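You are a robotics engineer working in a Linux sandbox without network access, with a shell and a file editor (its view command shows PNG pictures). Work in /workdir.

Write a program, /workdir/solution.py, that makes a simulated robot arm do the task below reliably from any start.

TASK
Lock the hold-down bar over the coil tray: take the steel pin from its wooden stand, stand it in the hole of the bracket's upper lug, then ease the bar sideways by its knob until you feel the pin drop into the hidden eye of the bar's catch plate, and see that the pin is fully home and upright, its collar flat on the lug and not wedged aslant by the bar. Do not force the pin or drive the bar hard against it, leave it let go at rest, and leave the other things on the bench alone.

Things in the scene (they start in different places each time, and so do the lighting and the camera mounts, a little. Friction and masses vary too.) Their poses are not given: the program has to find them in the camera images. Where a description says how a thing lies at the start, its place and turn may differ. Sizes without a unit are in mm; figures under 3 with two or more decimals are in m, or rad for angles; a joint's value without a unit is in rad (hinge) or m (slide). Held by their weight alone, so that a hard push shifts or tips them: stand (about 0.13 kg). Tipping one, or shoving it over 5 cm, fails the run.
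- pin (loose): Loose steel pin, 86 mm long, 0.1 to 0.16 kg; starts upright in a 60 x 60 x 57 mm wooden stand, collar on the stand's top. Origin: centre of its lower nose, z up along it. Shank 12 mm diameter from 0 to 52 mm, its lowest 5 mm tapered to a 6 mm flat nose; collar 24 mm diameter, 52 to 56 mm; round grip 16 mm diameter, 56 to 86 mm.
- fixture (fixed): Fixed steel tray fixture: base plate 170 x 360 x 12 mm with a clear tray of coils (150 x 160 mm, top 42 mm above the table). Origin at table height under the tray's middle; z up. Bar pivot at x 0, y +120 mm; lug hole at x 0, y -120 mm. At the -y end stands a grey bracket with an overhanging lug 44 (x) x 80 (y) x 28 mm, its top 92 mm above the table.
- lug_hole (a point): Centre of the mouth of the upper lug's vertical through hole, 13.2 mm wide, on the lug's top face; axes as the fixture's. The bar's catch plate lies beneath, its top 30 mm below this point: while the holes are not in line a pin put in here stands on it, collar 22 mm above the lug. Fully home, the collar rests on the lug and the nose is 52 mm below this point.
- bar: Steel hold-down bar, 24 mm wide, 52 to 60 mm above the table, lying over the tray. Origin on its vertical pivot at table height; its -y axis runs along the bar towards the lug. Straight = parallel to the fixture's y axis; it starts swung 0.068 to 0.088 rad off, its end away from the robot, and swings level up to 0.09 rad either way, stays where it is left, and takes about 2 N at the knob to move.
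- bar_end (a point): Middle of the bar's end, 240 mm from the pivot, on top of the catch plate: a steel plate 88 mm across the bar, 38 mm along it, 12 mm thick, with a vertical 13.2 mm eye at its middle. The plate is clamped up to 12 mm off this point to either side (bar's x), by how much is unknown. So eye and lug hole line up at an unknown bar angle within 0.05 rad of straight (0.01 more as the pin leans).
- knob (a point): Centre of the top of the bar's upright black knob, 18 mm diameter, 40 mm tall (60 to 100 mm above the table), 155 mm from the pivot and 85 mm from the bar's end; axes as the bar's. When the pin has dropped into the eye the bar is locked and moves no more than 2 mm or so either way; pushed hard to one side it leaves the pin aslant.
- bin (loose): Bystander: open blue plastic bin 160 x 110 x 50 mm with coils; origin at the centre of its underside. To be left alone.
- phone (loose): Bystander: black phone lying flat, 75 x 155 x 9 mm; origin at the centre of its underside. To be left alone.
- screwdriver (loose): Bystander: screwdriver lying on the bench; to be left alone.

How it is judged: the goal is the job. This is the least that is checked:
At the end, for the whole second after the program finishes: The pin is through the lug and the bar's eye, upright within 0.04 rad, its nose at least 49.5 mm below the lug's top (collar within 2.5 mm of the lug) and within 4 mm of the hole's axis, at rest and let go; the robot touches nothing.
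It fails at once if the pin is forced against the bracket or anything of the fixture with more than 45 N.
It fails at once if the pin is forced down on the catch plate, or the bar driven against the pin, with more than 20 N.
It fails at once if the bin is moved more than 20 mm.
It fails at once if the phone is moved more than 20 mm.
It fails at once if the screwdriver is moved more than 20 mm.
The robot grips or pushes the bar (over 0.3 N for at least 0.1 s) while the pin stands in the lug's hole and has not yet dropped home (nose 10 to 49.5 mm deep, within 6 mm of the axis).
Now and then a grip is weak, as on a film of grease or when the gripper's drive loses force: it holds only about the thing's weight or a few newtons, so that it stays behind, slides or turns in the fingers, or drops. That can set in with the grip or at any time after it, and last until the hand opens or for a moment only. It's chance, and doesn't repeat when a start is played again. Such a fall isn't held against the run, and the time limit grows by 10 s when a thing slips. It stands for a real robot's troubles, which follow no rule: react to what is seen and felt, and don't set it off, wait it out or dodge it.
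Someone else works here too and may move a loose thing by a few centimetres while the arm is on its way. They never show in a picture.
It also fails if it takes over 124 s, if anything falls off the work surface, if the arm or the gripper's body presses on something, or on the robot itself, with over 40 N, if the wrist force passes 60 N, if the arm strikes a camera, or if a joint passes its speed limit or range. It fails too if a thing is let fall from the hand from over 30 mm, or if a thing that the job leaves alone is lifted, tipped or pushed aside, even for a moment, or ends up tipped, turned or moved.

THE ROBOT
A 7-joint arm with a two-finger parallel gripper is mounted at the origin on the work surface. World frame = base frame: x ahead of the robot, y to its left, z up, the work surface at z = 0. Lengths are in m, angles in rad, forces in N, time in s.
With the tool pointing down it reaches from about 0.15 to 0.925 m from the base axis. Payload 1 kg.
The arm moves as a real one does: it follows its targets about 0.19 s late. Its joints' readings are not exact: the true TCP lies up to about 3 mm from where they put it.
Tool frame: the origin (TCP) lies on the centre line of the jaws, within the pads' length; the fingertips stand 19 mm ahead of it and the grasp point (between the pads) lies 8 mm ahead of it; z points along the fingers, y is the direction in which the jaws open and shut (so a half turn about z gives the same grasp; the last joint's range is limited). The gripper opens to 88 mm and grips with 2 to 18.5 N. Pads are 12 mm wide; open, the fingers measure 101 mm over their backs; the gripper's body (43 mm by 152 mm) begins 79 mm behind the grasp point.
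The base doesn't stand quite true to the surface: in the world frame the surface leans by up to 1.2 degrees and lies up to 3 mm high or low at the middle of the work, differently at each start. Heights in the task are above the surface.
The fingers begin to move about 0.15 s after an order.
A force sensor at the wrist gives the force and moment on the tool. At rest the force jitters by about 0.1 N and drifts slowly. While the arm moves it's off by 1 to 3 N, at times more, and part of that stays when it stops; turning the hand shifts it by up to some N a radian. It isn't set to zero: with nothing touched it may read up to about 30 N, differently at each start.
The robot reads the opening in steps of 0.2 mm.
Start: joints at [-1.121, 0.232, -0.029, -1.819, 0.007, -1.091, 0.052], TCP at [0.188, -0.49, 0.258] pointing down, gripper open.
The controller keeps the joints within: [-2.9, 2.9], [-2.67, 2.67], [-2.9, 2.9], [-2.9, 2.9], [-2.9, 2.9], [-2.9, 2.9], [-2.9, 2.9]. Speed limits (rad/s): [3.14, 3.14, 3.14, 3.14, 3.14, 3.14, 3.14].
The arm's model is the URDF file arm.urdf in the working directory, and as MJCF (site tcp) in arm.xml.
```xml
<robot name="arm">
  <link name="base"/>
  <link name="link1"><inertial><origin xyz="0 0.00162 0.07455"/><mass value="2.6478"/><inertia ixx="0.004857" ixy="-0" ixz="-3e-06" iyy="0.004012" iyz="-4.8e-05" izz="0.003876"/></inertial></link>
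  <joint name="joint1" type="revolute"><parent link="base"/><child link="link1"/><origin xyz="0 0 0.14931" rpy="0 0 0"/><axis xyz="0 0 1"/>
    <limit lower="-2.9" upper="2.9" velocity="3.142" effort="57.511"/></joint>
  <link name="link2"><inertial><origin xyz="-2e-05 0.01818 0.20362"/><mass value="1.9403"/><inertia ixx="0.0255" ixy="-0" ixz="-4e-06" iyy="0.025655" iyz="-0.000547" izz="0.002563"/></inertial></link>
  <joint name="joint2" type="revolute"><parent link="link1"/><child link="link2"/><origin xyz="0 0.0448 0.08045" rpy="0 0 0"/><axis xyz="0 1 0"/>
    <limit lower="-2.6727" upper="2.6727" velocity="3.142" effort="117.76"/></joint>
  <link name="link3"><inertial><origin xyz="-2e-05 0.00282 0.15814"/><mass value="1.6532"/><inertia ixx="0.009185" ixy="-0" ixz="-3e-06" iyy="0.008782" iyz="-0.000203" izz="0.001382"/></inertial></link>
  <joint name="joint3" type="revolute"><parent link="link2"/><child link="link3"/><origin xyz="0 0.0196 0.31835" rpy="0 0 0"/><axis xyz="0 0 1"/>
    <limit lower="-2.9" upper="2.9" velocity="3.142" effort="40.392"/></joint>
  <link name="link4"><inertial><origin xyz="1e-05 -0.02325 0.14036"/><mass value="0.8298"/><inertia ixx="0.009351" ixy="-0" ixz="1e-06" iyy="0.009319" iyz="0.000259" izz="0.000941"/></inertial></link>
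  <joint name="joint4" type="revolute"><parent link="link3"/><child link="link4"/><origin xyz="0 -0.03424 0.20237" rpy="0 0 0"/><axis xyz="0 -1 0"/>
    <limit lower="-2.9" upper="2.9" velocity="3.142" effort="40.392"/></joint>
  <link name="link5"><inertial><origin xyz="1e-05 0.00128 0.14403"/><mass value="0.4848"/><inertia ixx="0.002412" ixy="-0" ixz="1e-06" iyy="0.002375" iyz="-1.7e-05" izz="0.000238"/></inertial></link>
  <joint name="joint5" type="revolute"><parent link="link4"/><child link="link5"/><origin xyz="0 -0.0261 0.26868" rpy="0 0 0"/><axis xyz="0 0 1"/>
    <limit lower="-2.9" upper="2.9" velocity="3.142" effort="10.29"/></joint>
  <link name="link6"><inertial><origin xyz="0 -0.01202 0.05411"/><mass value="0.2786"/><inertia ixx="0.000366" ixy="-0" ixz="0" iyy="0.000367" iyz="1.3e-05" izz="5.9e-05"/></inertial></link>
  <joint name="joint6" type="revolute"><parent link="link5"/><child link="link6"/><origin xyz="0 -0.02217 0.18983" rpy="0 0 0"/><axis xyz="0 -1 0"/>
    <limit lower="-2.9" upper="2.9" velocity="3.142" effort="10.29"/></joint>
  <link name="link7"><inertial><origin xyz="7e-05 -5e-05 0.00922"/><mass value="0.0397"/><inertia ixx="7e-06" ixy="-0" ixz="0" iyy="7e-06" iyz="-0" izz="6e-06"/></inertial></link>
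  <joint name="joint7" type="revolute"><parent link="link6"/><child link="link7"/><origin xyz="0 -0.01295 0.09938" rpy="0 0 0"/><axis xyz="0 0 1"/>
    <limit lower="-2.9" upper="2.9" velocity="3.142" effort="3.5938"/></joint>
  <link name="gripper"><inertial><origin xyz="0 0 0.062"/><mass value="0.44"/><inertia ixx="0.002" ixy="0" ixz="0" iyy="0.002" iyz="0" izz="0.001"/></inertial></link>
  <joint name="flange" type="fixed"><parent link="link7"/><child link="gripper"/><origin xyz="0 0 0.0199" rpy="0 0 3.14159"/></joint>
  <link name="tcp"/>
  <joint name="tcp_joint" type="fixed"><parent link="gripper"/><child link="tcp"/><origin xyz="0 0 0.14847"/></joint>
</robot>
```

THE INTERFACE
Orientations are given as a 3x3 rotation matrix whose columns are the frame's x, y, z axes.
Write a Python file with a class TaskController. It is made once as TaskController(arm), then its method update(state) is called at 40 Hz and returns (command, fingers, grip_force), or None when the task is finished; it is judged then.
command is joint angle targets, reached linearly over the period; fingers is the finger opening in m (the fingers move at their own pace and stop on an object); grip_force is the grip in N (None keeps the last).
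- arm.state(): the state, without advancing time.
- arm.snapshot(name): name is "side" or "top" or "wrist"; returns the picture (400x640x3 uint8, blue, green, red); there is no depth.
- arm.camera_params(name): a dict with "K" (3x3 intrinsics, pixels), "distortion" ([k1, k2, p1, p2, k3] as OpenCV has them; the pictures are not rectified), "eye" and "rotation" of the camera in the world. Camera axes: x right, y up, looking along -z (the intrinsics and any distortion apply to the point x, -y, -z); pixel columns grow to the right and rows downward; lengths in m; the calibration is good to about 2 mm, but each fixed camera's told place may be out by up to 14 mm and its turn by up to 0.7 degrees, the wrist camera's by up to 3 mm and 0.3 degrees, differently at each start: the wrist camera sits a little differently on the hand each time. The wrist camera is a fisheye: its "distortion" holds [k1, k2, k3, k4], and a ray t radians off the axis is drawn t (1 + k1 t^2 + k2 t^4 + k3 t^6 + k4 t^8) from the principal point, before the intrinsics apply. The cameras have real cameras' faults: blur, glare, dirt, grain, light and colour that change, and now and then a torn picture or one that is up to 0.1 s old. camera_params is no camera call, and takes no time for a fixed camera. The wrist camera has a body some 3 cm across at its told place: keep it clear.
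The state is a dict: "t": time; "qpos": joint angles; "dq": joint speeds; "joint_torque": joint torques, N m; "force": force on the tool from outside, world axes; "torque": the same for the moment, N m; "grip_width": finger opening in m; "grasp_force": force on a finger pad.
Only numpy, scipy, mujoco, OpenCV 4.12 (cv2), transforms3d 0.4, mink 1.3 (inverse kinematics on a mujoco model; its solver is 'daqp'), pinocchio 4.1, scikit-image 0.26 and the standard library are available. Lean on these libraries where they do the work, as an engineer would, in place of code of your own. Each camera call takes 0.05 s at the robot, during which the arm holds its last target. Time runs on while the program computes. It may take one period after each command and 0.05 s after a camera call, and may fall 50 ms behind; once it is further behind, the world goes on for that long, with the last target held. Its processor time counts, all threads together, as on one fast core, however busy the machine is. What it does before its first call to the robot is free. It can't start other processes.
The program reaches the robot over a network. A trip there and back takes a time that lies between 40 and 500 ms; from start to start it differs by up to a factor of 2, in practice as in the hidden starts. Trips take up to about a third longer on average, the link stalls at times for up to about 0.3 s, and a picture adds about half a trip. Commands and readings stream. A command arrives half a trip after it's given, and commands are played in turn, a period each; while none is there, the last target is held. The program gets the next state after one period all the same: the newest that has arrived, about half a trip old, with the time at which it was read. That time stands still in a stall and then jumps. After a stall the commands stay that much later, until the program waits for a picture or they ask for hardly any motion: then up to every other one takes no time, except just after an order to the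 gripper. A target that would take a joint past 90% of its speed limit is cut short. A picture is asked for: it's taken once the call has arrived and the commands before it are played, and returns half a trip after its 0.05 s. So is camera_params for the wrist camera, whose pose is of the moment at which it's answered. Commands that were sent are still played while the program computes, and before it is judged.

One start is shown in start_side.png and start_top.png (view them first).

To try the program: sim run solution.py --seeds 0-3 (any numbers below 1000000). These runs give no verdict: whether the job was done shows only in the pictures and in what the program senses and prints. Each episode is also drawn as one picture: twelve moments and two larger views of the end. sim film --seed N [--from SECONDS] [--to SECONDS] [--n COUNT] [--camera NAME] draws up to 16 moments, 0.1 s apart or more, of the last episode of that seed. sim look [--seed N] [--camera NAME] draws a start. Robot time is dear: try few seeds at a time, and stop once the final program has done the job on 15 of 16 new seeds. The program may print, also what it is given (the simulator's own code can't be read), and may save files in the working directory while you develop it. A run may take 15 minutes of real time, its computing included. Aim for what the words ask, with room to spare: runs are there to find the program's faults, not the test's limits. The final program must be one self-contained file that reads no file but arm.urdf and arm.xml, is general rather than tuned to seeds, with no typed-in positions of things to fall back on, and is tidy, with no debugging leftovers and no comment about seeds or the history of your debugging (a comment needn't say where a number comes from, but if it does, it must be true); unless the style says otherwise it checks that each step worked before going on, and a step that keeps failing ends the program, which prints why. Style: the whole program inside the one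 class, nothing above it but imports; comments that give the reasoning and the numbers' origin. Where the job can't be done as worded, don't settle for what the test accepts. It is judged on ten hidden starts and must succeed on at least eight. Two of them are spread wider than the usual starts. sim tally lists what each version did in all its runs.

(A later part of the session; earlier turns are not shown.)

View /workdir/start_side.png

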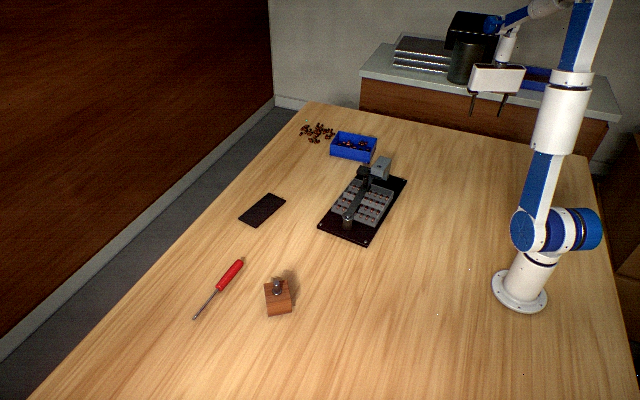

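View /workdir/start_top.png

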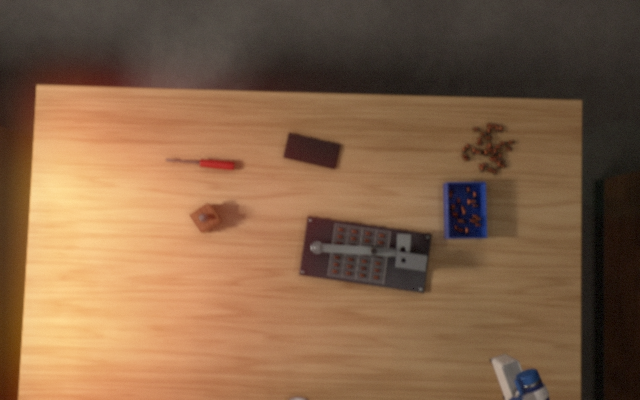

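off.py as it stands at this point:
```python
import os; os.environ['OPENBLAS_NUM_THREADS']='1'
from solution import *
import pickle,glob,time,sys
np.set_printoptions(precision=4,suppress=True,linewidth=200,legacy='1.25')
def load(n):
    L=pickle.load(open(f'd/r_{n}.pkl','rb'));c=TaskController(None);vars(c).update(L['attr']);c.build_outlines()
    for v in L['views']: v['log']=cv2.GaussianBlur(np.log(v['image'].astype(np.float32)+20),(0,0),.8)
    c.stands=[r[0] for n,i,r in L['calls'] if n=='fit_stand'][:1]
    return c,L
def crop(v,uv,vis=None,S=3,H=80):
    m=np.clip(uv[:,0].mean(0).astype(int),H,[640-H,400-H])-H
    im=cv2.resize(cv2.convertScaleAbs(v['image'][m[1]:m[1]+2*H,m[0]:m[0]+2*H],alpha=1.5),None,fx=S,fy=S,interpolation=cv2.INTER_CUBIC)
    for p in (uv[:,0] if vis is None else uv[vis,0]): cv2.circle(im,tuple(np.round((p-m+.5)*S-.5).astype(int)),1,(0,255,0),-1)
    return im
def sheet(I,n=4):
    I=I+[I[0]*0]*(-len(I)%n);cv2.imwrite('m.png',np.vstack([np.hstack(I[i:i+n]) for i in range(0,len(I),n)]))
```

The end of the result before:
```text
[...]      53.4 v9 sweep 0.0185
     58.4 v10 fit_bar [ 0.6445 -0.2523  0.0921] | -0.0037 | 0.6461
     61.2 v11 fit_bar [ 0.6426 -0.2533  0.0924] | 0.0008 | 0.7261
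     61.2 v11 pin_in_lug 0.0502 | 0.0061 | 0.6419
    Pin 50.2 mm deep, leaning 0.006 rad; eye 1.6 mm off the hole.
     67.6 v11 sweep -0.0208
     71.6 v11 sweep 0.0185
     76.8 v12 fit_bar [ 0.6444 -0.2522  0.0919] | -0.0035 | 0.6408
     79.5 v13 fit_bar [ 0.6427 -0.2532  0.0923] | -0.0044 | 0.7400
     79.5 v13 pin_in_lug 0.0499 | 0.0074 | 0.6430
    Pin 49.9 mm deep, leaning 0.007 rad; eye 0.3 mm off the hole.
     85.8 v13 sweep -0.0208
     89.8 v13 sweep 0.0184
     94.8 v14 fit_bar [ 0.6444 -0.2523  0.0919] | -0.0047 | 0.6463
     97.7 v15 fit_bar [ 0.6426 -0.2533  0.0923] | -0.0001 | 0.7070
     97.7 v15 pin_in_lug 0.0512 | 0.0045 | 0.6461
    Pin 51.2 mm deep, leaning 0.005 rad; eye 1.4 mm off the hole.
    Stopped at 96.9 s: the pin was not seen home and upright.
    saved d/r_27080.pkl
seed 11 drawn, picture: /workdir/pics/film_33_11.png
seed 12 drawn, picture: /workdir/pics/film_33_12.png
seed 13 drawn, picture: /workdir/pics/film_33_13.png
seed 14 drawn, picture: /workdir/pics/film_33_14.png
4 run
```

```bash
cd /workdir; cat > t5.py <<'E'
from off import *
I=[]
for n in (27080,41462,12405,78328,33190,9101):
    c,L=load(n);V=L['views']
    for name,i,r in [x for x in L['calls'] if x[0]=='pin_in_lug' and x[2][0]>.045]:
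        vs=V[i-1:i+1];o=[]
        for v in vs:
            v['mouth'],a,s=c.fit_bar(v);o.append(round(1e3*(a*.24+c.catch_offset),1));v['a']=a
        print(n,i,o,np.array(c.pin_in_lug(vs)),np.array(c.pin_in_lug(vs[:1])),np.array(c.pin_in_lug(vs[1:])))
        if n==27080 and i<14:
            for v in vs:
                no=v['mouth']-.052*c.up;I.append(crop(v,c.project(v,c.pin_outline(v,no,c.up)),c.pin_visible(v,no,c.up,v['mouth']),4,60))
            uv=c.project(v,c.on_fixture(c.fixture_outline(v['a'],c.catch_offset))+v['mouth']-c.on_fixture(c.HOLE))
            I+=[crop(v,uv[-68:-12],None,2,120),crop(v,uv[-12:],None,4,60)]
sheet(I)
E
python t5.py
```

View /workdir/m.png

```text
27080 11 [0.5, 1.6] [0.0504 0.0065 0.6422] [0.0621 0.0302 0.8889] [0.0569 0.0159 0.705 ]
27080 13 [0.6, 0.3] [0.0497 0.0077 0.6415] [0.061  0.0296 0.8902] [0.0565 0.015  0.7207]
27080 15 [0.3, 1.4] [0.05   0.0098 0.6421] [0.0615 0.0267 0.8751] [0.0564 0.0142 0.708 ]
41462 11 [-0.0, -0.3] [0.052  0.0093 0.6541] [0.0632 0.0318 0.8713] [0.055  0.0188 0.718 ]
12405 11 [0.2, 0.1] [0.0514 0.0175 0.6416] [0.0595 0.0279 0.7944] [0.057  0.0082 0.747 ]
78328 11 [0.4, 0.1] [0.0521 0.0045 0.6478] [0.0586 0.0197 0.8569] [0.0575 0.0216 0.7035]
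33190 16 [0.3, 0.2] [0.0519 0.009  0.6481] [0.0605 0.0175 0.8535] [0.0575 0.025  0.6903]
9101 14 [0.1, -0.1] [0.0519 0.0182 0.6526] [0.065  0.017  0.7463] [0.0593 0.0692 0.8274]
```

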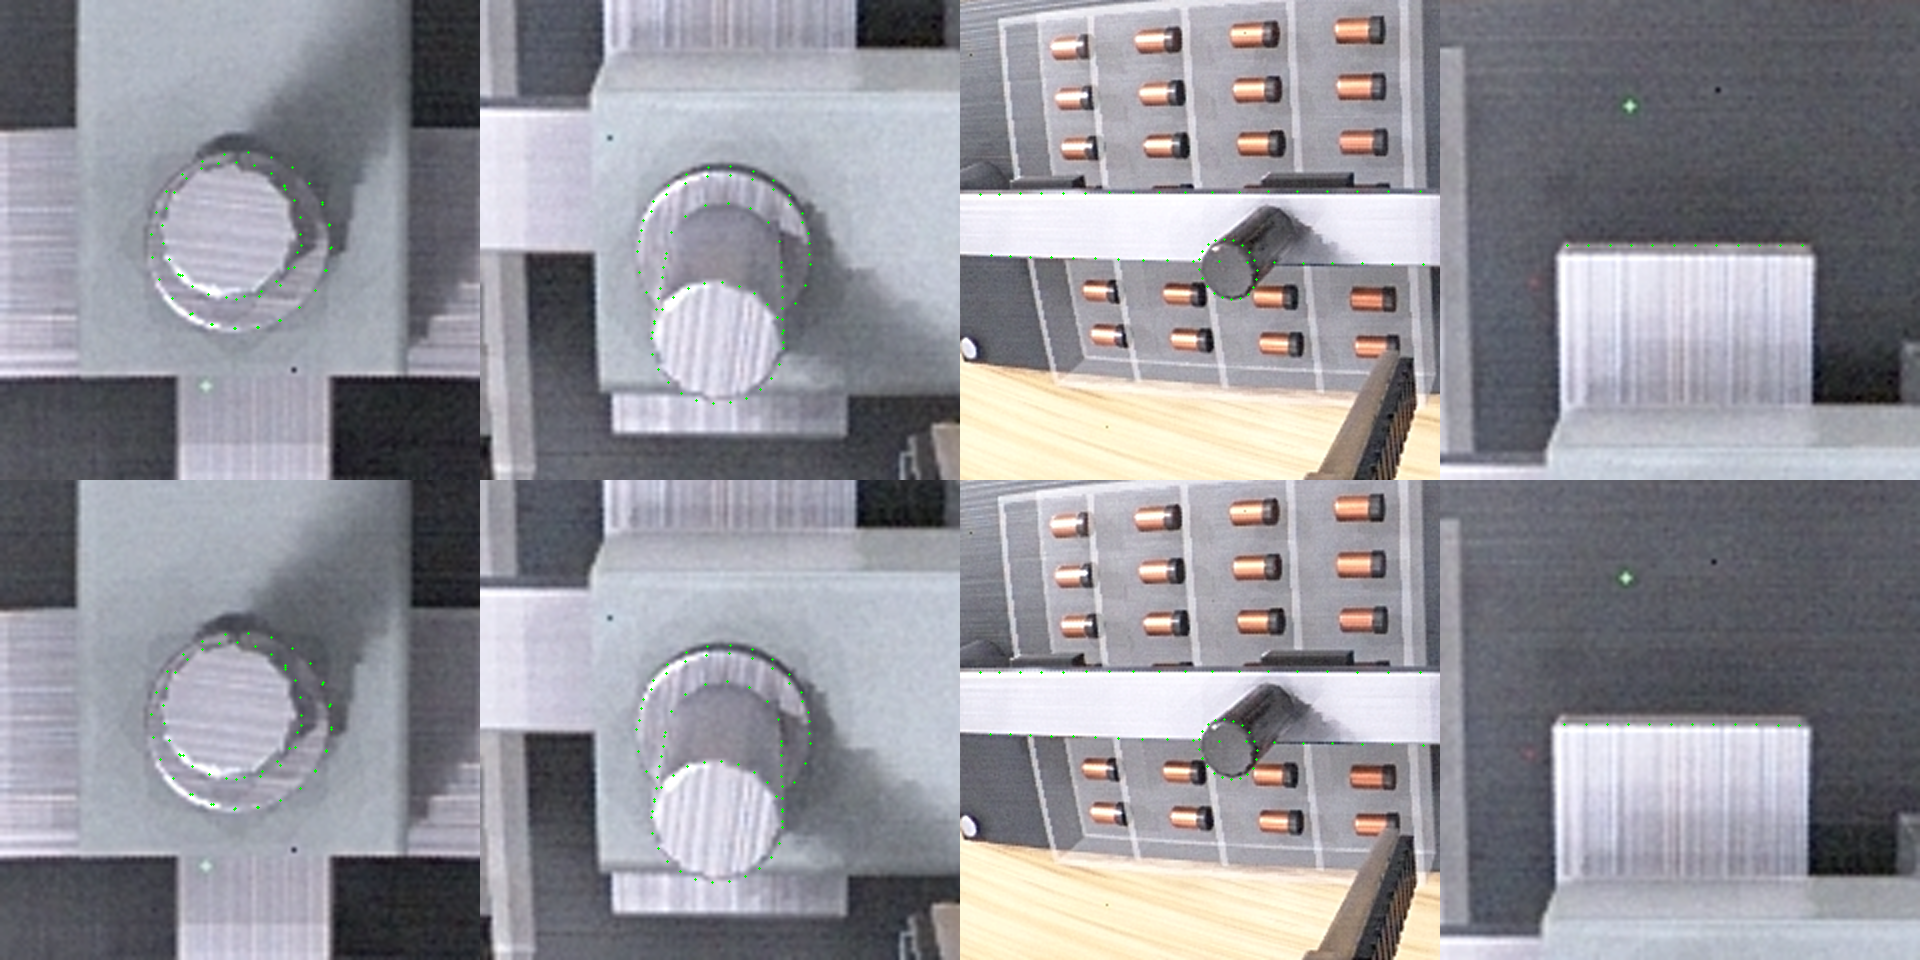

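```bash
cd /workdir; cat > t6.py <<'E'
from off import *
D=[]
for n in (27080,41462,12405,78328,33190,9101):
    c,L=load(n);V=L['views']
    for name,i,r in [x for x in L['calls'] if x[0]=='pin_in_lug'][:3]:
        vs=V[i-1:i+1] if r[0]>.045 else V[i:i+1]
        for v in vs: v['mouth']=c.fit_bar(v)[0]
        D.append((c,vs))
for a,b in ((1,1),(.97,.98),(.95,.97),(.95,.99),(.93,.96)):
    H=[];S=[]
    for c,vs in D:
        c.build_outlines();c.pin_edges[:24,:,:2]*=a;c.pin_edges[40:64,:,:2]*=b
        if len(vs)==2: H.append([*c.pin_in_lug(vs),c.pin_in_lug(vs[:1])[0],c.pin_in_lug(vs[1:])[0]])
        else: S.append(c.pin_in_lug(vs))
    print(a,b,np.mean(H,0),np.std(H,0),np.min(H,0)[0],np.mean(S,0))
E
python t6.py
```

```text
1 1 [0.0513 0.0106 0.6466 0.0616 0.057 ] [0.0009 0.0053 0.0052 0.0022 0.0013] 0.04973370716477199 [0.0283 0.0196 0.5613]
0.97 0.98 [0.0522 0.0081 0.6717 0.0551 0.0554] [0.0003 0.004  0.0179 0.0031 0.0008] 0.05178032598976865 [0.0266 0.0239 0.5567]
0.95 0.97 [0.0522 0.0073 0.6854 0.0502 0.0538] [0.0002 0.0031 0.0147 0.0024 0.0009] 0.051853826891435355 [0.0255 0.0216 0.547 ]
0.95 0.99 [0.052  0.0057 0.7113 0.05   0.054 ] [0.0002 0.0043 0.0164 0.0014 0.0007] 0.05173455866661655 [0.0255 0.0204 0.5725]
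0.93 0.96 [0.0522 0.0093 0.6669 0.0483 0.0523] [0.0002 0.0029 0.0108 0.0022 0.0007] 0.051818054649419076 [0.0283 0.0391 0.5331]
```

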